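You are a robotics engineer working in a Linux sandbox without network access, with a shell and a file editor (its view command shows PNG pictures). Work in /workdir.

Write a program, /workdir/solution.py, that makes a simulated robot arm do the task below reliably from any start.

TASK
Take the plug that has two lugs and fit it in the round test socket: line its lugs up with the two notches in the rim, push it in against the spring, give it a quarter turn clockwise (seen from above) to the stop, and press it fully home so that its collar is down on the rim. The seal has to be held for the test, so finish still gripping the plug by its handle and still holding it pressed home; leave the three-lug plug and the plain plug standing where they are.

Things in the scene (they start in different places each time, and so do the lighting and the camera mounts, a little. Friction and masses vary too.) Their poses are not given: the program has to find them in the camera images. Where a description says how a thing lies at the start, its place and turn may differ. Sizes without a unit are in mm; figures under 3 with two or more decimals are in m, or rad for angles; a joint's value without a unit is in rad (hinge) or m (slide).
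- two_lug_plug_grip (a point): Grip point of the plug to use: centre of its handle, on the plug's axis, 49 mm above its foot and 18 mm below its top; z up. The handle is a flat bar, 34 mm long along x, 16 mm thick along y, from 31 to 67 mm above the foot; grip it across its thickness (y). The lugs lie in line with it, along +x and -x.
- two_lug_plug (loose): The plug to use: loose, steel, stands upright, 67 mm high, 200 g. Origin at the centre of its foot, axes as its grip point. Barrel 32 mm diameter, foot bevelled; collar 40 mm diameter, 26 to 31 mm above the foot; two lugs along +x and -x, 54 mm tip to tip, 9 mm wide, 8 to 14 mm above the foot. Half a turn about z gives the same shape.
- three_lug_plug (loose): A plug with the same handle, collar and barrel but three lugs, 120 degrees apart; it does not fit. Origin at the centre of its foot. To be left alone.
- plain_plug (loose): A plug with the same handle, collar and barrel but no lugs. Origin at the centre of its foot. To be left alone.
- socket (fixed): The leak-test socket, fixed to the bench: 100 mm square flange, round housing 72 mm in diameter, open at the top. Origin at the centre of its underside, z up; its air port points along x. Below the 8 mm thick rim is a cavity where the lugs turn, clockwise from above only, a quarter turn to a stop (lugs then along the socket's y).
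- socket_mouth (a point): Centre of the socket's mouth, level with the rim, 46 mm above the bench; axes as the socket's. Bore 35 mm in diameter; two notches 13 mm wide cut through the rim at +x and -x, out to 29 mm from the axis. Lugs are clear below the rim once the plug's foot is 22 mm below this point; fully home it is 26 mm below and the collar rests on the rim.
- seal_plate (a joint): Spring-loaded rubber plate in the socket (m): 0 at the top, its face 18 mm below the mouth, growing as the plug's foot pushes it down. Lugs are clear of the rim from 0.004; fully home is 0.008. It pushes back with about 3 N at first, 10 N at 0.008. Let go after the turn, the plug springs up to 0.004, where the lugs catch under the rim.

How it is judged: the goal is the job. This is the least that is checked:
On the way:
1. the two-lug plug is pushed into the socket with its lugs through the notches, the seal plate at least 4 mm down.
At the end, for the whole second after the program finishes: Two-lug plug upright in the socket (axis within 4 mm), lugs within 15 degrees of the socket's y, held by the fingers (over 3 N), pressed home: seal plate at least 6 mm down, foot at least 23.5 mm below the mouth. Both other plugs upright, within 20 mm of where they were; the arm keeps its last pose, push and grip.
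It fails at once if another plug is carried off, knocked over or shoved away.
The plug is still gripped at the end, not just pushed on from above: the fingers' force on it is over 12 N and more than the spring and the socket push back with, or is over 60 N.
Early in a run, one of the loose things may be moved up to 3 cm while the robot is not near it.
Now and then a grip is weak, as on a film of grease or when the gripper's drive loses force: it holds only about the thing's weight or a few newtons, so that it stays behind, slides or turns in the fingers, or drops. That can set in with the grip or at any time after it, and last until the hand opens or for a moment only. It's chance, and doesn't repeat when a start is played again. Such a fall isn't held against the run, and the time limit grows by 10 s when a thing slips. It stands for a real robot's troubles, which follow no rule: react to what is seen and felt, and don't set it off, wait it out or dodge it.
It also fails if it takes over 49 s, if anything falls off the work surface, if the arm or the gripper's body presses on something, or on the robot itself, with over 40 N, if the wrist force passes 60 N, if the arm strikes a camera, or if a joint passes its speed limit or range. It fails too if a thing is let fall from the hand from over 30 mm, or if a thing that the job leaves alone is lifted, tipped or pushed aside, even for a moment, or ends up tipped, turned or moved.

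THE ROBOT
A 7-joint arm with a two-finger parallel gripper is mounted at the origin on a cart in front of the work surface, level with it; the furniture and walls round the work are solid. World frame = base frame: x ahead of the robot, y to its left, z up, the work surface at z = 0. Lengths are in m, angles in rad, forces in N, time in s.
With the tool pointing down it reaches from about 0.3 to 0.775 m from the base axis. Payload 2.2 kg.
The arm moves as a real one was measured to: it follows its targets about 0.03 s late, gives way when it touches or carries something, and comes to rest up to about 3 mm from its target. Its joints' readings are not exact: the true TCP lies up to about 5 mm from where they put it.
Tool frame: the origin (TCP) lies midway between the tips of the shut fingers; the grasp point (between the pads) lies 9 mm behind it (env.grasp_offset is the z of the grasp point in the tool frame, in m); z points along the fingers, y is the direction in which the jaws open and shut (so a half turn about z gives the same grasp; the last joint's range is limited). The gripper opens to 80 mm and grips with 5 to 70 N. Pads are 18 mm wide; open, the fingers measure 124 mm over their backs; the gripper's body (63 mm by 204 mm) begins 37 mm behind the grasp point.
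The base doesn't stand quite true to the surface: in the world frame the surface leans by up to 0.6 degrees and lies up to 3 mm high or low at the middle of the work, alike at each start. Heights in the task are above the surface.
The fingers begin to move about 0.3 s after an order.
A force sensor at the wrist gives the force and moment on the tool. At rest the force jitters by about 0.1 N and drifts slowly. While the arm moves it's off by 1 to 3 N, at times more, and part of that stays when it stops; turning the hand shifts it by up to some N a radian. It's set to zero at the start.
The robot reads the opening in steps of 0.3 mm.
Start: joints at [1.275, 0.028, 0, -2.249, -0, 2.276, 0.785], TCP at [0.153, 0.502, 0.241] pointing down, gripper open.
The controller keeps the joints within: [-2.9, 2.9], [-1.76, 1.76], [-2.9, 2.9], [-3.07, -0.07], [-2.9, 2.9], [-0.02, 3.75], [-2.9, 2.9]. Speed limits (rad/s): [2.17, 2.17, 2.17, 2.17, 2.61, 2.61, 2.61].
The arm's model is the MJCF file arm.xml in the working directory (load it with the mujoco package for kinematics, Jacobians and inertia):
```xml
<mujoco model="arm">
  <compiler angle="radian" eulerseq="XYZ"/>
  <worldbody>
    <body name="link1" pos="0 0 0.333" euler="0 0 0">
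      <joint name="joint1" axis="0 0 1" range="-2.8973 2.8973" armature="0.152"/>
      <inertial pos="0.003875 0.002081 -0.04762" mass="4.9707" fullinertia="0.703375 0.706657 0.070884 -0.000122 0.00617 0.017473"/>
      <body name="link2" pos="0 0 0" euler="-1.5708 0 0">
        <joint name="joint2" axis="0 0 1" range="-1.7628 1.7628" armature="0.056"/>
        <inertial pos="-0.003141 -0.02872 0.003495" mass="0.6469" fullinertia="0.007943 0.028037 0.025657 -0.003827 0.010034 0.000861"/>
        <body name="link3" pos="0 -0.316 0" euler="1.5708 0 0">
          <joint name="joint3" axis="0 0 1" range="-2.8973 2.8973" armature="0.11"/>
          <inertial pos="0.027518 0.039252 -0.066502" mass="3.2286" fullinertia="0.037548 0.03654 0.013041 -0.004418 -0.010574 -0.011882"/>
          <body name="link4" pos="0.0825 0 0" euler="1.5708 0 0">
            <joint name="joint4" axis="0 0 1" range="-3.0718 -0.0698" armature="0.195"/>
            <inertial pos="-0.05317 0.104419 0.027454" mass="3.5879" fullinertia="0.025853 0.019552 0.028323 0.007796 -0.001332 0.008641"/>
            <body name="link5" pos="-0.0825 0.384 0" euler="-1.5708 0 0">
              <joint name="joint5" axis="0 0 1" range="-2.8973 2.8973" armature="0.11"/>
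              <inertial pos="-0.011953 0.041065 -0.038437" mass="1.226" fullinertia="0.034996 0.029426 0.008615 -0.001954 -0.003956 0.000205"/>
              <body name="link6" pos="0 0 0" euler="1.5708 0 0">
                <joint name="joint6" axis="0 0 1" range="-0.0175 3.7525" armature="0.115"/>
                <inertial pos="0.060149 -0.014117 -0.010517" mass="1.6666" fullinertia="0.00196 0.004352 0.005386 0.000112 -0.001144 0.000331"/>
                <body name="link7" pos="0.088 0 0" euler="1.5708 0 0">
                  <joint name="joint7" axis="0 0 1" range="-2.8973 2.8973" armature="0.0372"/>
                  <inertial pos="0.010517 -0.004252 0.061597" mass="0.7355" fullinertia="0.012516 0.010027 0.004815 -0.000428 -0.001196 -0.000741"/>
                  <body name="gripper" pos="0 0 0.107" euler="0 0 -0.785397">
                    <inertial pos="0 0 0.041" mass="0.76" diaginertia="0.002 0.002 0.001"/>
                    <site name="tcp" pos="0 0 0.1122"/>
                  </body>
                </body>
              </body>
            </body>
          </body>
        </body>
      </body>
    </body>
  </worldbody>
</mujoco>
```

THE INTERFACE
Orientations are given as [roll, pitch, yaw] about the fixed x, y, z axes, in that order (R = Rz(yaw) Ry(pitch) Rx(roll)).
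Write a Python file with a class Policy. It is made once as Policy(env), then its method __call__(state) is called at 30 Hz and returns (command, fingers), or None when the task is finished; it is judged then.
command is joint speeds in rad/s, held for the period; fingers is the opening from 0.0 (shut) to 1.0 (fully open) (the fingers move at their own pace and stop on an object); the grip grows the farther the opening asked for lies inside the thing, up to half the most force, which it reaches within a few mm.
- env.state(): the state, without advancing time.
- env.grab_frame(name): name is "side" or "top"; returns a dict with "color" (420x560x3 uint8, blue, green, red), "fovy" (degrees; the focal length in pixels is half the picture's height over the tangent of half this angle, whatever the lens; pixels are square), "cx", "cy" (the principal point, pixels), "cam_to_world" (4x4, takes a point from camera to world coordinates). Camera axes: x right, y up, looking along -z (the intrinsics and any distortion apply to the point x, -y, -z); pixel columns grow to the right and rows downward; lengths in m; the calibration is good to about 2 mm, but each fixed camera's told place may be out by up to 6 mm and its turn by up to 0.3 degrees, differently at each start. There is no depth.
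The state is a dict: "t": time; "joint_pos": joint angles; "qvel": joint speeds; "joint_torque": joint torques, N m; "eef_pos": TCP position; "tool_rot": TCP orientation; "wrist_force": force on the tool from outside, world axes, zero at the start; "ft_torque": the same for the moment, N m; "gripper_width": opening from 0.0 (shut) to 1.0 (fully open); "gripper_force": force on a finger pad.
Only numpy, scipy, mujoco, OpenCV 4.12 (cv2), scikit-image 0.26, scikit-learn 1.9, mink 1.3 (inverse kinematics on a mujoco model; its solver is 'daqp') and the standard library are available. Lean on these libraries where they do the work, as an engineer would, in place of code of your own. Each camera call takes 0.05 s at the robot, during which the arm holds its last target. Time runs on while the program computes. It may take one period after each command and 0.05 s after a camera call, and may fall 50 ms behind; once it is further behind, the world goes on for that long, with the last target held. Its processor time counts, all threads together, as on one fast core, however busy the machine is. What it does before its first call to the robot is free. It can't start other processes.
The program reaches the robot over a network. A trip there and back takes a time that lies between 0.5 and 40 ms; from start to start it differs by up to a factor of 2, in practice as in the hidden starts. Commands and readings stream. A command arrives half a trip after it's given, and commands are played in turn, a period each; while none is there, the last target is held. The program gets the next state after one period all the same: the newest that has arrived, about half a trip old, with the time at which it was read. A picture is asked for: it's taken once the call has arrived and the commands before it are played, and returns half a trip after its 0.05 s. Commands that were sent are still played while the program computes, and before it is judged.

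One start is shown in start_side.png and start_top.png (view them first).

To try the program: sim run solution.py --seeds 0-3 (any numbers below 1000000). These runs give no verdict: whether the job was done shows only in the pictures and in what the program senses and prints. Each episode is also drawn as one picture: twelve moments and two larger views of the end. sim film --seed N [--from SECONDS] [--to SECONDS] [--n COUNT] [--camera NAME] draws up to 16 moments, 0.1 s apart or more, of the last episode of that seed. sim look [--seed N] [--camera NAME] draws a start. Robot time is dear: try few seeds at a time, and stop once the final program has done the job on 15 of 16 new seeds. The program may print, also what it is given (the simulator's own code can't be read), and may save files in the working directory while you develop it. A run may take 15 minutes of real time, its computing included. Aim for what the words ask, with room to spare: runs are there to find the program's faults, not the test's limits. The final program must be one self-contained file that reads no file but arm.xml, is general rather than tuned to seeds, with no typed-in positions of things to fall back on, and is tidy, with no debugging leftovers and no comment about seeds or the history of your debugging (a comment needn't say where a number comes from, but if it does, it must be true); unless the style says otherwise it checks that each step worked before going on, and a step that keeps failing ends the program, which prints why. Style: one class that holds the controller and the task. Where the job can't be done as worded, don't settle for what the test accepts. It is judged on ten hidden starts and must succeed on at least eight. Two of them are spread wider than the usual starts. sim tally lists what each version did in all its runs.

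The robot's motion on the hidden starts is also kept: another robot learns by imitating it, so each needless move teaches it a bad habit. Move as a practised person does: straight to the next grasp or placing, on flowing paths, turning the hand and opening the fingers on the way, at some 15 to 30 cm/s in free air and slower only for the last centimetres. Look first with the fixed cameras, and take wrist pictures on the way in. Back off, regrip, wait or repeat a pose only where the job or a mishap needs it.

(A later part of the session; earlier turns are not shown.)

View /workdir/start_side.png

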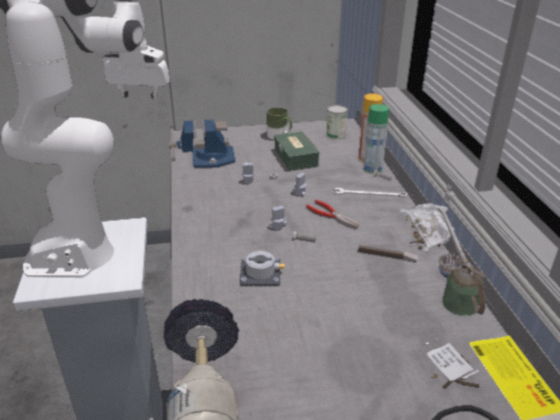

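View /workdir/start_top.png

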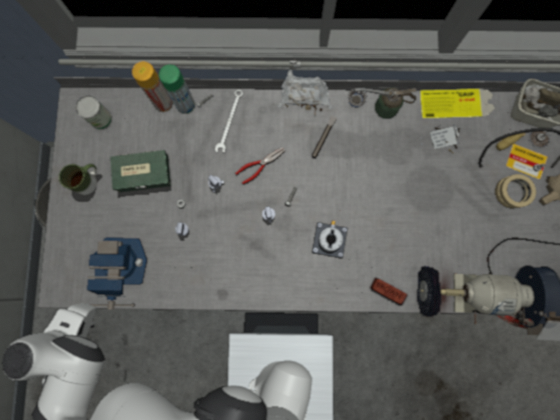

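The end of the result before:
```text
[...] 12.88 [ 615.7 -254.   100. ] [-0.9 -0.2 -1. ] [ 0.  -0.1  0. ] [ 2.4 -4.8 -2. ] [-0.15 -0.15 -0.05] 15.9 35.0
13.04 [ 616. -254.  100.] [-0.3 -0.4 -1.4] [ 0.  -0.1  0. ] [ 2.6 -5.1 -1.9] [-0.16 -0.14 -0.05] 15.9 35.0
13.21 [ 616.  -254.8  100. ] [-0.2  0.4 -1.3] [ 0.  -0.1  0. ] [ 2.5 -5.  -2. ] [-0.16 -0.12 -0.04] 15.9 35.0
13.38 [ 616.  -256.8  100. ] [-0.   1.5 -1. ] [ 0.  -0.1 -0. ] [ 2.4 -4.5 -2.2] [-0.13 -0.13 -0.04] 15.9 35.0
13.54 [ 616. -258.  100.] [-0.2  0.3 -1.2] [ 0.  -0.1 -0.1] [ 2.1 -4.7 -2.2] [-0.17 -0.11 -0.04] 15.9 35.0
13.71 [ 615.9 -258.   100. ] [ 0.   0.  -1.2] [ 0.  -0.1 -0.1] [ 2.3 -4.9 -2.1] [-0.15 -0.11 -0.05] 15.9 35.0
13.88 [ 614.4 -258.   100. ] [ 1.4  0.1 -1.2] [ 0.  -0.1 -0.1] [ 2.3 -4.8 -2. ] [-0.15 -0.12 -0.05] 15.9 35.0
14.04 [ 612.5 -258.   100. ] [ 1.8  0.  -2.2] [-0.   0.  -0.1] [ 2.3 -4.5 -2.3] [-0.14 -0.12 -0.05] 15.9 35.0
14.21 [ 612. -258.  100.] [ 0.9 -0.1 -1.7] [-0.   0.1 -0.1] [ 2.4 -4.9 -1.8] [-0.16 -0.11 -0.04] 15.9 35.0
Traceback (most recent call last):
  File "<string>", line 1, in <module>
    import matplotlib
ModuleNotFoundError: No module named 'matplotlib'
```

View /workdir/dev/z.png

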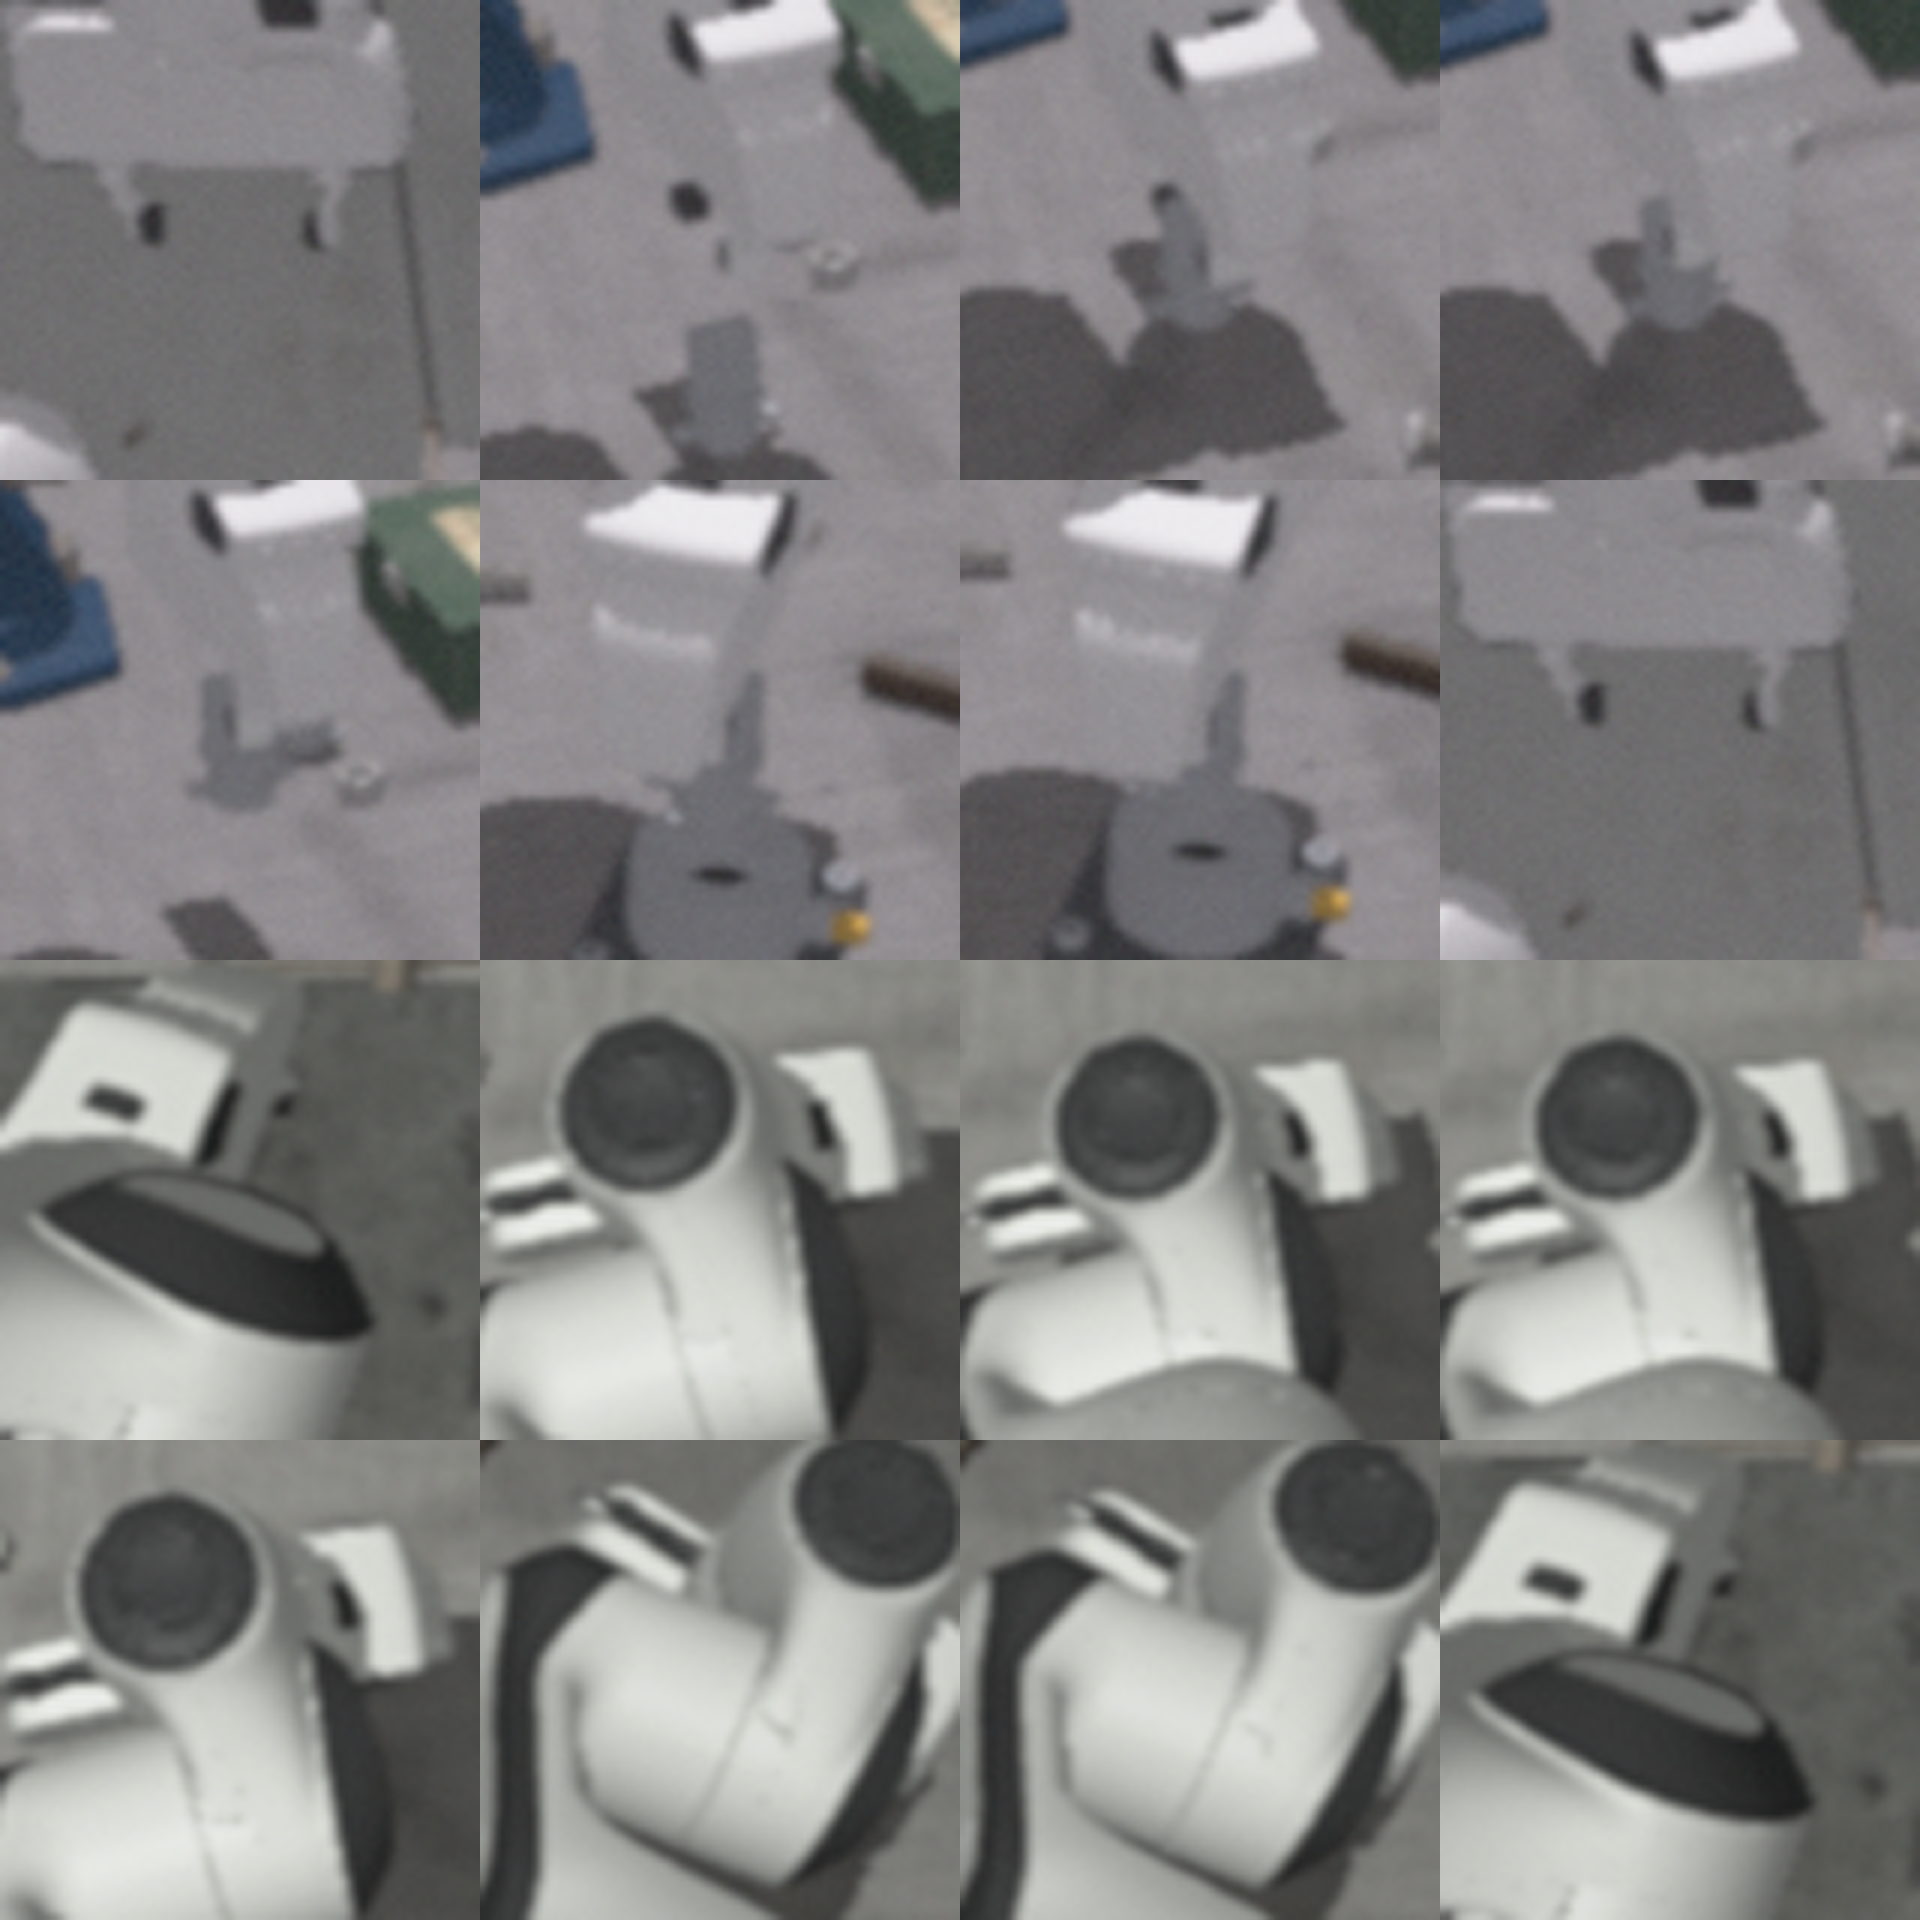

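```bash
cd /workdir; cat > dev/part1.py <<'E'
"""Fit the two-lug plug in the leak-test socket, turn it to the stop and hold it home.

A plug is only some 14 pixels wide, so things are found and told apart by fitting
ray-cast models, shadows included, to both fixed cameras. The cameras' calibration is
coarser than the fit of the plug, so the hand is lined up by comparing it with its target
in the side view. The last millimetres are done by feel.
"""
from collections import deque
from functools import cache
from itertools import permutations, product
from types import SimpleNamespace

import cv2
import mink
import mujoco
import numpy as np
from scipy.spatial.transform import Rotation
from skimage.feature import peak_local_max

DT = 1 / 30
UP = np.array([0.0, 0.0, 1.0])

# Lengths, m
RIM_HEIGHT = 0.046
HOME_DEPTH = 0.026
GRIP_HEIGHT = 0.039  # TCP above the plug's foot
PICK_HOVER = 0.105  # TCP heights from which the hand goes straight down
SOCKET_HOVER = 0.132
HANDLE_THICKNESS = 0.016
FULL_OPENING = 0.080
PICK_OPENING = 0.046

# Speeds, m/s and rad/s
TRAVEL_SPEED = 0.27
TURN_SPEED = 1.4
JOINT_SPEED = 1.9
WRIST_RANGE = 2.75  # rad

# Forces, N, and moments, N m
FEEL_FORCE = 8.0
TURN_FORCE = 14.0
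HOLD_FORCE = 20.0
FIRM_GRIP = 25.0
STOP_MOMENT = 0.45

# Pictures
BLUR = 0.8  # pixels
GREY_NOISE = 6.0  # larger differences between model and picture count as clutter
SUBPIXELS = np.array([[-3, -1], [1, -3], [3, 1], [-1, 3]]) / 8
GOOD_MATCH = 0.3  # share of a model's edges that must be found in the picture


# ---------------------------------------------------------------- shapes, in mm

def spin(yaw, pitch=0.0, roll=0.0):
    return Rotation.from_euler("xyz", [roll, pitch, yaw]).as_matrix()


def disc(radius, z0, z1, x=0, y=0):
    return dict(type=mujoco.mjtGeom.mjGEOM_CYLINDER,
                size=np.array([radius, (z1 - z0) / 2, 0]) / 1000,
                pos=np.array([x, y, (z0 + z1) / 2]) / 1000)


def bar(x0, x1, y0, y1, z0, z1, degrees=0):
    low, high = np.array([[x0, y0, z0], [x1, y1, z1]]) / 1000
    yaw = np.radians(degrees)
    return dict(type=mujoco.mjtGeom.mjGEOM_BOX, size=(high - low) / 2,
                pos=spin(yaw) @ (low + high) / 2, quat=[np.cos(yaw / 2), 0, 0, np.sin(yaw / 2)])


def plug_shape(*lug_angles):
    body = [disc(14.5, 0, 2), disc(16, 2, 26), disc(20, 26, 31), bar(-17, 17, -8, 8, 31, 66),
            bar(-15.5, 15.5, -6.5, 6.5, 66, 67)]
    return {"steel": body + [bar(0, 27, -4.5, 4.5, 8, 14, a) for a in lug_angles],
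            "chamfer": [bar(-17, 17, -8, 8, 66, 66.2)]}


SHAPES = {
    "two lugs": plug_shape(0, 180),
    "three lugs": plug_shape(0, 120, 240),
    "three lugs reversed": plug_shape(60, 180, 300),
    "plain": plug_shape(),
    "socket": {
        "housing": [bar(17.5 if 30 < a % 180 < 150 else 29, 35.9, -4.75, 4.75, 10, 46, a)
                    for a in np.arange(7.5, 360, 15)]
        + [bar(15.5, 31, y, y + 10, 10, 46, a) for y in (6.5, -16.5) for a in (0, 180)],
        "flange": [bar(-50, 50, -50, 50, 0, 10)],
        "fittings": [disc(7.5, 10, 15, x, y) for x in (-40, 40) for y in (-40, 40)]
        + [bar(35, 47, -6.5, 6.5, 16, 29)],
        "cap": [bar(47, 60, -5, 5, 17.5, 27.5)],
        "rubber": [disc(17, 10, 27)],
        "cavity": [disc(30, 10, 20)]},
    "finger": {"rubber": [bar(-8.5, 8.5, 0, 6, 0.5, 18)],
               "shell": [bar(-9, 9, 5, 13, 0, 28), bar(-10, 10, 10, 22, 24, 46)]},
    "palm": {"shell": [bar(-19, 19, -100, 100, 46, 112)]},
}
# Rough brightness of each material, for searching; the fits work out their own.
TONES = {"bench": 1.0, "steel": 1.3, "chamfer": 1.1, "housing": 1.3, "flange": 0.7,
         "fittings": 1.2, "cap": 1.2, "rubber": 0.25, "cavity": 0.5, "shell": 1.7}


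# ---------------------------------------------------------------- cameras and rendering

def make_view(frame):
    image = frame["color"].astype(np.float32)
    pose = np.asarray(frame["cam_to_world"])
    focal = image.shape[0] / 2 / np.tan(np.radians(frame["fovy"]) / 2)
    lens = np.array([[focal, 0, frame["cx"]], [0, focal, frame["cy"]], [0, 0, 1]])
    return SimpleNamespace(image=image, eye=pose[:3, 3].copy(), focal=focal,
                           matrix=lens @ np.diag([1, -1, -1]) @ pose[:3, :3].T)


def project(view, point):
    u, v, depth = view.matrix @ (point - view.eye)
    return np.array([u, v]) / depth


def unproject(view, pixel, z):
    ray = np.linalg.solve(view.matrix, [*pixel, 1])
    return view.eye + ray * (z - view.eye[2]) / ray[2]


def make_window(view, centre, radius):
    """The pixels within `radius` (m; one value, or across and down) of a point."""
    middle = project(view, centre)
    half = np.asarray(radius) * view.focal / (view.matrix[2] @ (centre - view.eye))
    low, high = np.round([middle - half, middle + half + 1]).astype(int)
    v, u = np.mgrid[low[1]:high[1], low[0]:high[0]]
    pixels = np.c_[u.ravel(), v.ravel()]
    samples = (SUBPIXELS[:, None] + pixels).reshape(-1, 2)
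    rays = np.c_[samples, np.ones(len(samples))] @ np.linalg.inv(view.matrix).T
    rows, columns = view.image.shape[:2]
    return SimpleNamespace(
        view=view, corner=low, size=u.shape, rays=rays / np.linalg.norm(rays, axis=1)[:, None],
        colours=view.image[v.clip(0, rows - 1), u.clip(0, columns - 1)].reshape(-1, 3),
        ramps=(pixels - middle) / half, weight=np.ones((u.size, 1)))


@cache
def make_scene(kinds):
    spec = mujoco.MjSpec()
    spec.worldbody.add_geom(type=mujoco.mjtGeom.mjGEOM_PLANE, size=[0, 0, 1])
    numbers, material = {"bench": 0}, [0]
    for kind in kinds:
        body = spec.worldbody.add_body(mocap=True)
        for name, geoms in SHAPES[kind].items():
            for geom in geoms:
                body.add_geom(**geom)
                material.append(numbers.setdefault(name, len(numbers)))
    model = spec.compile()
    return SimpleNamespace(model=model, data=mujoco.MjData(model), material=np.array(material),
                           tones=np.array([TONES[name] for name in numbers]))


def arrange(*things):
    """A scene of (kind, position, rotation) things; the first is its subject."""
    scene = make_scene(tuple(kind for kind, _, _ in things))
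    for i, (_, position, rotation) in enumerate(things):
        scene.data.mocap_pos[i] = position
        mujoco.mju_mat2Quat(scene.data.mocap_quat[i], rotation.ravel())
    mujoco.mj_kinematics(scene.model, scene.data)
    return scene


def cast(scene, origin, rays, normals=None):
    geom, distance = np.empty(len(rays), np.int32), np.empty(len(rays))
    mujoco.mj_multiRay(scene.model, scene.data, origin, rays.ravel(), None, True, -1,
                       geom, distance, normals, len(rays), 100.0)
    return geom, distance


def render(scene, window, light):
    """Layers whose weighted sum is the picture: each material's cover, the direct light on
    each material, and the subject's normals. `light` is the x and y slope to the lamp."""
    normals = np.empty_like(window.rays)
    geom, distance = cast(scene, window.view.eye, window.rays, normals.ravel())
    lamp = scene.data.mocap_pos[0] + 5 * np.r_[light, 1]
    beams = window.rays * distance[:, None] + (window.view.eye - lamp)
    length = np.sqrt(np.einsum("ij,ij->i", beams, beams))
    beams /= length[:, None]
    lit = cast(scene, lamp, beams)[1] > length - 3e-4
    material, count, rows = scene.material[geom], len(scene.tones), np.arange(len(geom))
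    layers = np.zeros((len(geom), 2 * count + 3), np.float32)
    layers[rows, material] = 1
    layers[rows, count + material] = lit * np.maximum(-np.einsum("ij,ij->i", beams, normals), 0)
    layers[material == 1, -3:] = normals[material == 1]
    layers = layers.reshape(len(SUBPIXELS), *window.size, -1).mean(axis=0)
    return cv2.GaussianBlur(layers, (5, 5), BLUR).reshape(len(window.colours), -1)


# ---------------------------------------------------------------- matching models to pictures

def edge_field(image, faint):
    """Edge directions as doubled angles, so that it doesn't matter which side is darker."""
    dy, dx = np.gradient(np.atleast_3d(image), axis=(0, 1))
    xx, xy, yy = (dx * dx).mean(axis=2), (dx * dy).mean(axis=2), (dy * dy).mean(axis=2)
    return (np.dstack([xx - yy, 2 * xy]) / (xx + yy + faint ** 2)[..., None]).astype(np.float32)


def search(view, guesses, centre, radius, reach, light=None):
    """Slide each guessed scene's edges over the picture; gives (match, pixel of `centre`) for
    each. Without a light only the subject's outline is used, as suits the arm's shadow."""
    window = make_window(view, centre, radius)
    region = make_window(view, centre, np.add(radius, reach))
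    seen = edge_field(region.colours.reshape(*region.size, 3), 3.0)
    found = []
    for things in guesses:
        scene = arrange(*things)
        if light is None:
            model = edge_field(render(scene, window, (0, 0))[:, 1].reshape(window.size), 0.4)
        else:
            tones = np.r_[0.65 * scene.tones, 0.35 * scene.tones, 0, 0, 0]
            model = edge_field((render(scene, window, light) @ tones).reshape(window.size), 0.1)
        match = cv2.matchTemplate(seen, model, cv2.TM_CCORR)
        match /= np.linalg.norm(model, axis=2).sum() + 3
        _, peak, _, at = cv2.minMaxLoc(cv2.resize(match, None, None, 8, 8, cv2.INTER_LANCZOS4))
        shift = (np.array(at) - 3.5) / 8 + region.corner - window.corner
        found.append((peak, project(view, centre) + shift))
    return found


def misfit(layers, window):
    """Model minus picture, with the layers given the colours that fit best."""
    layers = np.hstack([layers, layers[:, :1] * window.ramps])
    weighted = layers * window.weight
    colours = np.linalg.solve(weighted.T @ weighted + 1e-3 * np.eye(layers.shape[1]),
                              weighted.T @ (window.colours * window.weight))
    return layers @ colours - window.colours


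def robust_cost(layers, window):
    """Cauchy cost of the misfit; leaves the window weighted against clutter."""
    for _ in range(2):
        spread = 1 + (misfit(layers, window) ** 2).mean(axis=1, keepdims=True) / GREY_NOISE ** 2
        window.weight = spread ** -0.5
    return np.log(spread).sum()


def fit(kind, guess, neighbours, windows, rounds):
    """Gauss-Newton fit of a thing that stands on the bench. Each camera gets its own place for
    it, since their calibrations disagree; the yaw and the light are shared."""
    def draw(x, camera):
        others = [(n.kind, n.places[camera], spin(n.yaw)) for n in neighbours]
        scene = arrange((kind, np.r_[x[2 * camera:2 * camera + 2], 0], spin(x[4])), *others)
        return render(scene, windows[camera], x[5:])

    x = np.r_[guess.places[:, :2].ravel(), guess.yaw, guess.light]
    steps = np.diag([0.001] * 4 + [0.05] * 3)
    tried = []
    while True:
        drawn = [draw(x, camera) for camera in range(2)]
        tried.append(SimpleNamespace(kind=kind, places=np.c_[x[:4].reshape(2, 2), [0, 0]], yaw=x[4],
                                     light=x[5:], cost=sum(map(robust_cost, drawn, windows))))
        if len(tried) > rounds:
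            return min(tried, key=lambda thing: thing.cost)
        hessian, gradient = np.eye(len(x)), np.zeros(len(x))
        for camera, window in enumerate(windows):
            error = misfit(drawn[camera], window)
            slopes = np.zeros((len(x), error.size))
            for k in (2 * camera, 2 * camera + 1, 4, 5, 6):
                change = misfit(draw(x + steps[k], camera), window) - error
                slopes[k] = (change * window.weight).ravel()
            hessian += slopes @ slopes.T
            gradient += slopes @ (error * window.weight).ravel()
        x = x - steps @ np.clip(1.3 * np.linalg.solve(hessian, gradient), -3, 3)
        steps = -steps


def within_reach(point):
    return point[0] > 0.24 and 0.28 < np.hypot(*point[:2]) < 0.8


def find_socket(views):
    """Find the dark bore in its bright rim from above, then fit the whole socket."""
    top, side = views
    radius = np.hypot(*np.mgrid[-14:15, -14:15]) * (top.eye[2] - RIM_HEIGHT) / top.focal
    ring = np.select([radius < 0.0175, radius < 0.036], [-1.0, 0.5], -0.2).astype(np.float32)
    match = cv2.matchTemplate(np.log(top.image.mean(axis=2) + 10), ring, cv2.TM_CCOEFF_NORMED)
    mouths = (unproject(top, peak[::-1] + len(ring) // 2, RIM_HEIGHT)
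              for peak in peak_local_max(match, min_distance=10, threshold_abs=0.55))
    mouth = next(filter(within_reach, mouths), None)
    if mouth is None:
        return None
    base = mouth - RIM_HEIGHT * UP
    yaws = np.radians(np.arange(0, 360, 12))
    found = search(top, [[("socket", base, spin(a))] for a in yaws], mouth, 0.07, 0.006, (0, 0))
    best = np.argmax([match for match, _ in found])
    mouth = unproject(top, found[best][1], RIM_HEIGHT)
    thing = ("socket", mouth - RIM_HEIGHT * UP, spin(yaws[best]))
    (_, pixel), = search(side, [[thing]], mouth, 0.07, 0.025, (0, 0))
    places = np.array([mouth, unproject(side, pixel, RIM_HEIGHT)]) - RIM_HEIGHT * UP
    windows = [make_window(top, places[0] + 0.02 * UP, 0.075),
               make_window(side, places[1] + 0.025 * UP, (0.065, 0.05))]
    light = min(product(np.linspace(-0.5, 0.5, 5), repeat=2),
                key=lambda slope: robust_cost(render(arrange(thing), windows[0], slope), windows[0]))
    return fit("socket", SimpleNamespace(places=places, yaw=yaws[best], light=light), [], windows, 4)


def bright_spots(top, z):
    """Points at height z where something small, grey and bright has the bench round it."""
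    surround = cv2.medianBlur(top.image.astype(np.uint8), 41) + np.float32(10)
    ratio = np.log((top.image + 10) / surround)
    bright = np.clip(ratio.mean(axis=2) - 0.03, 0, 0.12) * (np.ptp(ratio, axis=2) < 0.25)
    bright = cv2.GaussianBlur(bright, (0, 0), 3) - cv2.GaussianBlur(bright, (0, 0), 10)
    spots = [(unproject(top, (u, v), z), np.log(surround[v, u]))
             for v, u in peak_local_max(bright, min_distance=8, threshold_abs=0.015)]
    spots = [spot for spot in spots if within_reach(spot[0])]
    bench = np.percentile([colour for _, colour in spots], 70, axis=0)
    return [point for point, colour in spots if np.abs(colour - bench).max() < 0.3]


def plug_candidates(views, socket):
    """Bright spots that look like a standing plug to both cameras, likeliest first."""
    top, side = views
    middle, yaws = 0.035 * UP, np.radians(np.arange(0, 180, 22.5))
    candidates = []
    for spot in bright_spots(top, 0.05):
        foot = spot * [1, 1, 0]
        if np.linalg.norm(foot - socket.places[0]) < 0.06:
            continue
        above = search(top, [[("plain", foot, spin(a))] for a in yaws],
                       foot + middle, 0.04, 0.015, socket.light)
        match, pixel = max(above, key=lambda found: found[0])
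        if match < GOOD_MATCH:
            continue
        foot = unproject(top, pixel, middle[2]) - middle + socket.places[1] - socket.places[0]
        beside = search(side, [[("plain", foot, spin(a))] for a in yaws],
                        foot + middle, (0.035, 0.05), 0.013, socket.light)
        matches = [(a[0] + b[0]) / 2 for a, b in zip(above, beside)]
        best = np.argmax(matches)
        places = [unproject(view, found[best][1], middle[2]) - middle
                  for view, found in zip(views, (above, beside))]
        candidates.append(SimpleNamespace(kind="plain", places=np.array(places), yaw=yaws[best],
                                          light=socket.light, match=matches[best]))
    distinct = []
    for candidate in sorted(candidates, key=lambda c: -c.match):
        if all(np.linalg.norm(candidate.places[0] - c.places[0]) > 0.035 for c in distinct):
            distinct.append(candidate)
    return distinct


def find_plugs(views, socket):
    """The two-lug, three-lug and plain plugs, in that order."""
    candidates = [c for c in plug_candidates(views, socket)[:3] if c.match > GOOD_MATCH]
    if len(candidates) < 3:
        return None
    fits = []
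    for candidate in candidates:
        near = [other for other in candidates + [socket]
                if 0 < np.linalg.norm(other.places[0] - candidate.places[0]) < 0.16]
        windows = [make_window(view, place + 0.031 * UP, radius) for view, place, radius
                   in zip(views, candidate.places, (0.04, (0.036, 0.046)))]
        rough = fit("plain", candidate, near, windows, 3)
        two, three, three_reversed, plain = (
            fit(kind, rough, near, windows, rounds) for kind, rounds in
            (("two lugs", 2), ("three lugs", 2), ("three lugs reversed", 2), ("plain", 2)))
        fits.append((two, min(three, three_reversed, key=lambda thing: thing.cost), plain))
    return min(([row[kind] for kind, row in enumerate(order)] for order in permutations(fits)),
               key=lambda plugs: sum(plug.cost for plug in plugs))


E
cd dev; cat > t6.py <<'E'
import part1 as P
from part1 import *
import pickle,time
cv2.setNumThreads(1)
X=pickle.load(open('sock.pkl','rb'))
import itertools
def perm(f):
    global FF;FF=f;return itertools.permutations(f)
P.permutations=perm
for s in range(20):
    st,fr=pickle.load(open(f's{s}.pkl','rb'))
    V=[make_view(fr[0][n]) for n in('top','side')]
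    t=time.process_time();S=find_socket(V);t1=time.process_time();pl=find_plugs(V,S);t2=time.process_time()
    C=plug_candidates(V,S)
    cs=sorted(sum(r[k].cost for k,r in enumerate(o)) for o in itertools.permutations(FF))
    print(s,(S.places[0,:2]*1e3).round(1),((S.places[1]-S.places[0])[:2]*1e3).round(1),np.degrees([S.yaw,X[s][4]]).round(1),S.light.round(2),pl[0].light.round(2),len(C),[round(c.match,2) for c in C[:5]],(pl[0].places[0,:2]*1e3).round(),round(np.degrees(pl[0].yaw)),'margin',int(cs[1]-cs[0]),'%.2f %.2f'%(t1-t,t2-t1))
L,F=pickle.load(open('exp.pkl','rb'))
for k,(st,f) in enumerate(F):
    v=make_view(f['side']);p=st['eef_pos'];y=st['tool_rot'][2];w=st['gripper_width']*.04
    H=[('finger',p+spin(a)@[0,w,0],spin(a)) for a in(y,y+np.pi)]+[('palm',p,spin(y))]
    (m,px),=search(v,[H],p,(.06,.035),.018);print(k,'pads',round(m,2),(px-project(v,p)).round(2),end=' ')
    c=p-.04*UP if k>1 else np.array([.462,.139,0])
    (m,px),=search(v,[[('two lugs',c,spin(y))]+H],c+.03*UP,(.036,.048),.018);print('plug',round(m,2),(px-project(v,c+.03*UP)).round(2))
E
OPENBLAS_NUM_THREADS=1 python t6.py
```

```text
0 [ 615.2 -265.5] [-6.5 -1.1] [326.4 -33.4] [0.02 0.17] [0.01 0.17] 5 [0.79, 0.76, 0.68, 0.2, 0.19] [470. 143.] 16 margin 206 1.18 1.52
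1 [ 502.4 -228.4] [  6.1 -14.7] [31.  30.7] [ 0.09 -0.16] [ 0.13 -0.18] 4 [0.72, 0.63, 0.61, 0.18] [421. 353.] 64 margin 163 1.18 1.46
2 [ 576.  -159.4] [-2.2  6.4] [332.3 -28.1] [0.01 0.5 ] [0.04 0.46] 9 [0.74, 0.68, 0.59, 0.31, 0.29] [551. 239.] 156 margin 217 1.13 1.71
3 [ 382.1 -191.6] [ 3.  -1.8] [5.5 5.5] [-0.02  0.2 ] [-0.01  0.05] 5 [0.63, 0.6, 0.5, 0.25, 0.22] [657. 206.] 68 margin 152 1.16 1.46
4 [ 580.9 -147.4] [ 3.9 -6.5] [331.3 -29.1] [-0.22 -0.03] [-0.08 -0.02] 4 [0.67, 0.57, 0.56, 0.3] [480. 297.] 153 margin 164 1.12 1.37
5 [ 613.4 -257.6] [0.5 2.1] [345.6 -14.5] [-0.12 -0.14] [-0.1  -0.16] 4 [0.69, 0.68, 0.59, 0.17] [495. 237.] 48 margin 199 1.15 1.38
6 [ 582.1 -138.5] [4.3 5.7] [351.5  -8.7] [ 0.14 -0.01] [ 0.14 -0.03] 4 [0.75, 0.74, 0.61, 0.18] [557.  72.] 164 margin 118 1.13 1.39
Traceback (most recent call last):
  File "/workdir/dev/t6.py", line 16, in <module>
    print(s,(S.places[0,:2]*1e3).round(1),((S.places[1]-S.places[0])[:2]*1e3).round(1),np.degrees([S.yaw,X[s][4]]).round(1),S.light.round(2),pl[0].light.round(2),len(C),[round(c.match,2) for c in C[:5]],(pl[0].places[0,:2]*1e3).round(),round(np.degrees(pl[0].yaw)),'margin',int(cs[1]-cs[0]),'%.2f %.2f'%(t1-t,t2-t1))
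                                                                                                                                             ~~^^^
TypeError: 'NoneType' object is not subscriptable
```

```bash
cd /workdir/dev; cat > t7.py <<'E'
from part1 import *
import pickle,cProfile,pstats
cv2.setNumThreads(1)
st,fr=pickle.load(open(f's7.pkl','rb'))
V=[make_view(fr[0][n]) for n in('top','side')]
S=find_socket(V);print(S)
print(np.round(bright_spots(V[0],.05),3))
for c in plug_candidates(V,S):print(c.places.round(3).ravel(),c.match)
st,fr=pickle.load(open(f's0.pkl','rb'))
V=[make_view(fr[0][n]) for n in('top','side')]
cProfile.run('find_plugs(V,find_socket(V))','/tmp/p');pstats.Stats('/tmp/p').sort_stats('tottime').print_stats(14);pstats.Stats('/tmp/p').sort_stats('cumtime').print_stats(14)
E
OPENBLAS_NUM_THREADS=1 python t7.py | cut -c1-130
```

```text
namespace(kind='socket', places=array([[ 0.53859033, -0.02458632,  0.        ],
       [ 0.53269347, -0.02524424,  0.        ]]), yaw=np.float64(5.95466902412672), light=array([ 0.49299771, -0.20990538]), cost=
[[ 0.247 -0.305  0.05 ]
 [ 0.741  0.201  0.05 ]
 [ 0.523  0.104  0.05 ]
 [ 0.328 -0.537  0.05 ]
 [ 0.475  0.164  0.05 ]
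 [ 0.288 -0.607  0.05 ]
 [ 0.253 -0.613  0.05 ]
 [ 0.524 -0.044  0.05 ]
 [ 0.483  0.348  0.05 ]
 [ 0.549 -0.002  0.05 ]
 [ 0.307 -0.388  0.05 ]
 [ 0.276 -0.661  0.05 ]
 [ 0.699  0.048  0.05 ]
 [ 0.538  0.349  0.05 ]
 [ 0.686 -0.409  0.05 ]]
[ 0.483  0.341 -0.     0.477  0.339  0.   ] 0.4056149274110794
[ 0.523  0.102 -0.     0.516  0.102  0.   ] 0.3805145174264908
[ 0.703  0.032 -0.     0.701  0.047  0.   ] 0.22461148351430893
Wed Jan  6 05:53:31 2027    /tmp/p

         157499 function calls (157116 primitive calls) in 2.268 seconds

   Ordered by: internal time
   List reduced from 253 to 14 due to restriction <14>

   ncalls  tottime  percall  cumtime  percall filename:lineno(function)
     1416    1.314    0.001    1.314    0.001 {built-in method mujoco._functions.mj_multiRay}
      708    0.212    0.000    1.697    0.002 /workdir/dev/part1.py:173(render)
      208    0.114    0.001    0.114    0.001 {matchTemplate}
      706    0.081    0.000    0.141    0.000 /workdir/dev/part1.py:223(misfit)
     2319    0.061    0.000    0.061    0.000 {method 'reduce' of 'numpy.ufunc' objects}
     1416    0.047    0.000    0.047    0.000 {built-in method numpy._core._multiarray_umath.c_einsum}
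      710    0.034    0.000    0.034    0.000 {GaussianBlur}
      683    0.028    0.000    0.034    0.000 /workdir/dev/part1.py:55(spin)
        1    0.014    0.014    0.014    0.014 {medianBlur}


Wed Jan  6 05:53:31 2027    /tmp/p

         157499 function calls (157116 primitive calls) in 2.268 seconds

   Ordered by: cumulative time
   List reduced from 253 to 14 due to restriction <14>

   ncalls  tottime  percall  cumtime  percall filename:lineno(function)
     14/3    0.013    0.001    2.123    0.708 /workdir/dev/part1.py:240(fit)
      708    0.212    0.000    1.697    0.002 /workdir/dev/part1.py:173(render)
     13/1    0.000    0.000    1.597    1.597 /workdir/dev/part1.py:355(<genexpr>)
     1416    0.007    0.000    1.325    0.001 /workdir/dev/part1.py:166(cast)
     1416    1.314    0.001    1.314    0.001 {built-in method mujoco._functions.mj_multiRay}
  474/114    0.005    0.000    1.104    0.010 /workdir/dev/part1.py:243(draw)
        1    0.001    0.001    0.964    0.964 /workdir/dev/part1.py:274(find_socket)
       24    0.012    0.000    0.719    0.030 /workdir/dev/part1.py:201(search)
        1    0.002    0.002    0.537    0.537 /workdir/dev/part1.py:313(plug_candidates)
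       21    0.000    0.000    0.229    0.011 {built-in method builtins.min}
       25    0.000    0.000    0.228    0.009 /workdir/dev/part1.py:296(<lambda>)
      706    0.081    0.000    0.141    0.000 /workdir/dev/part1.py:223(misfit)
      208    0.114    0.001    0.114    0.001 {matchTemplate}
      131    0.006    0.000    0.072    0.001 /workdir/dev/part1.py:232(robust_cost)
```

```bash
cd /workdir/dev; python - <<'E'
s=open('part1.py').read()
def rep(a,b):
    global s
    assert s.count(a)==1,a
    s=s.replace(a,b)
rep('def fit(kind, guess, neighbours, windows, rounds):','def fit(kind, guess, neighbours, windows, rounds, relight=False):')
rep('for k in (2 * camera, 2 * camera + 1, 4, 5, 6):','for k in [2 * camera, 2 * camera + 1, 4] + ([5, 6] if relight else []):')
a=s.index('    base = mouth - RIM');b=s.index('def bright_spots')
s=s[:a]+'''    base, yaws, overhead = mouth - RIM_HEIGHT * UP, np.radians(np.arange(0, 180, 15)), (0, 0)
    found = search(top, [[("socket", base, spin(a))] for a in yaws], mouth, 0.055, 0.006, overhead)
    best = np.argmax([match for match, _ in found])
    mouth = unproject(top, found[best][1], RIM_HEIGHT)
    base, yaws = mouth - RIM_HEIGHT * UP, yaws[best] + np.array([0, np.pi])
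    found = search(side, [[("socket", base, spin(a))] for a in yaws], mouth, 0.06, 0.025, overhead)
    best = np.argmax([match for match, _ in found])
    places = np.array([mouth, unproject(side, found[best][1], RIM_HEIGHT)]) - RIM_HEIGHT * UP
    windows = [make_window(top, places[0] + 0.02 * UP, 0.068),
               make_window(side, places[1] + 0.025 * UP, (0.06, 0.046))]
    guess = SimpleNamespace(places=places, yaw=yaws[best], light=overhead)
    return fit("socket", guess, [], windows, 4, relight=True)


'''+s[b:]
a=s.index('    fits = []\n');b=s.index('        fits.append')
s=s[:a]+'''    fits, lights = [], [socket.light, *product(np.linspace(-0.6, 0.6, 5), repeat=2)]
    for candidate in candidates:
        near = [other for other in candidates + [socket]
                if 0 < np.linalg.norm(other.places[0] - candidate.places[0]) < 0.15]
        windows = [make_window(view, place + 0.031 * UP, radius) for view, place, radius
                   in zip(views, candidate.places, (0.04, (0.036, 0.046)))]
        guesses = [SimpleNamespace(places=candidate.places, yaw=candidate.yaw, light=light)
                   for light in lights]
        rough = min((fit("plain", guess, near, windows, 0) for guess in guesses),
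                    key=lambda thing: thing.cost)
        rough = fit("plain", rough, near, windows, 3, relight=True)
        lights = [socket.light, rough.light]
        two, three, three_reversed, plain = (
            fit(kind, rough, near, windows, 2)
            for kind in ("two lugs", "three lugs", "three lugs reversed", "plain"))
'''+s[b:]
open('part1.py','w').write(s)
E
OPENBLAS_NUM_THREADS=1 python t6.py
```

```text
0 [ 615.2 -265.4] [-6.7 -1.5] [326.7 -33.4] [0.03 0.15] [0.02 0.18] 5 [0.79, 0.74, 0.66, 0.21, 0.19] [471. 144.] 15 margin 220 0.38 0.84
1 [ 502.2 -228. ] [  6.2 -15.3] [30.7 30.7] [ 0.09 -0.12] [ 0.13 -0.18] 3 [0.7, 0.61, 0.59] [421. 353.] 64 margin 174 0.48 0.91
2 [ 575.7 -159.2] [-1.8  5.8] [331.8 -28.1] [-0.03  0.22] [0.03 0.44] 8 [0.55, 0.52, 0.49, 0.24, 0.23] [551. 239.] 156 margin 273 0.50 1.06
3 [ 382.1 -191.7] [ 2.8 -1.9] [5.1 5.5] [-0.06  0.01] [-0.04  0.01] 5 [0.72, 0.71, 0.62, 0.27, 0.19] [657. 206.] 68 margin 175 0.54 0.90
4 [ 581.  -147.4] [ 3.7 -6.2] [331.  -29.1] [0.05 0.08] [0.01 0.06] 5 [0.73, 0.7, 0.62, 0.22, 0.19] [481. 298.] 153 margin 210 0.35 0.81
5 [ 613.2 -257.7] [0.8 2.3] [345.5 -14.5] [0.01 0.02] [0.01 0.1 ] 4 [0.68, 0.65, 0.57, 0.21] [495. 237.] 49 margin 126 0.36 0.74
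6 [ 582.1 -138.4] [3.9 5.3] [-8.1 -8.7] [ 0.11 -0.01] [ 0.14 -0.01] 4 [0.74, 0.74, 0.61, 0.18] [557.  72.] 164 margin 115 0.34 0.71
7 [538.8 -24.6] [-6.7 -0.8] [341.6 -18.6] [0.04 0.02] [-0.01 -0.  ] 4 [0.73, 0.65, 0.6, 0.19] [522. 102.] 25 margin 189 0.31 0.88
8 [ 424.2 -189.6] [ 2.3 -8.3] [19.6 19.6] [-0.05  0.09] [-0.05  0.08] 6 [0.78, 0.75, 0.7, 0.27, 0.23] [494. 119.] 69 margin 195 0.35 0.87
9 [ 493.5 -233.2] [-12.7  -0.9] [19.2 19.1] [0.22 0.02] [0.22 0.03] 4 [0.75, 0.73, 0.67, 0.2] [488. 424.] 8 margin 73 0.56 1.03
10 [ 543.6 -278.9] [-0.5  5.3] [335.1 -24.3] [-0.03 -0.06] [-0.04 -0.08] 4 [0.58, 0.56, 0.52, 0.18] [480. 160.] 103 margin 97 0.39 0.85
11 [ 373.6 -208.9] [9.  5.1] [328.3 -32.3] [-0.08 -0.05] [0.66 0.57] 5 [0.67, 0.43, 0.43, 0.27, 0.2] [593. 266.] 166 margin 92 0.39 0.78
12 [ 544.7 -159.3] [-6.8 -4.6] [338.6 -22.1] [ 0.02 -0.06] [-0.01 -0.19] 5 [0.72, 0.68, 0.66, 0.21, 0.19] [402. 221.] -6 margin 250 0.36 0.78
13 [ 551.7 -206.6] [-6.8 -0.8] [343.8 -16.5] [0.05 0.01] [0.24 0.06] 4 [0.69, 0.67, 0.59, 0.27] [450. 299.] 45 margin 92 0.36 0.85
14 [ 485.1 -110.4] [ -2.2 -13.8] [25.6 25.4] [-0.03 -0.08] [-0.24 -0.16] 4 [0.65, 0.56, 0.51, 0.19] [456. 167.] 41 margin 156 0.37 0.81
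15 [ 461.6 -181.1] [-1.1 -6. ] [328.6 -31.3] [-0.03 -0.09] [-0.03 -0.21] 5 [0.75, 0.69, 0.69, 0.19, 0.18] [444. 181.] 158 margin 186 0.44 0.97
16 [ 514.3 -157.2] [ 4.1 -1.4] [349.6 -10.4] [ 0.09 -0.06] [ 0.12 -0.1 ] 4 [0.74, 0.69, 0.69, 0.2] [398. 248.] 133 margin 245 0.37 0.72
17 [ 640.2 -256.1] [  0.9 -11.1] [350.8  -9.2] [0.14 0.02] [0.15 0.02] 4 [0.76, 0.71, 0.66, 0.22] [633. 221.] 160 margin 96 0.56 1.07
18 [491.9 -54.5] [-3.4  2. ] [331.2 -28.9] [-0.04  0.07] [-0.13  0.04] 5 [0.77, 0.65, 0.62, 0.23, 0.2] [669. 256.] 28 margin 169 0.50 1.34
19 [514.2  -4.7] [-3.3 -9.7] [329.7 -30.1] [0.04 0.06] [-0.09  0.05] 4 [0.61, 0.57, 0.54, 0.18] [461. 388.] 25 margin 151 0.31 0.71
0 pads 0.69 [-1.44 -0.19] plug 0.24 [2.44 0.81]
1 pads 0.73 [-1.19 -0.19] plug 0.52 [ 0.31 -0.31]
2 pads 0.44 [-2.06 -1.56] plug 0.49 [-0.69  0.19]
3 pads 0.35 [-1.94 -0.56] plug 0.49 [-0.94  0.31]
4 pads 0.4 [-0.56  3.44] plug 0.63 [-1.06  0.19]
5 pads 0.31 [ 0.19 -3.44] plug 0.44 [-2.44  0.31]
6 pads 0.31 [ 0.06 -3.44] plug 0.44 [-2.31  0.44]
```

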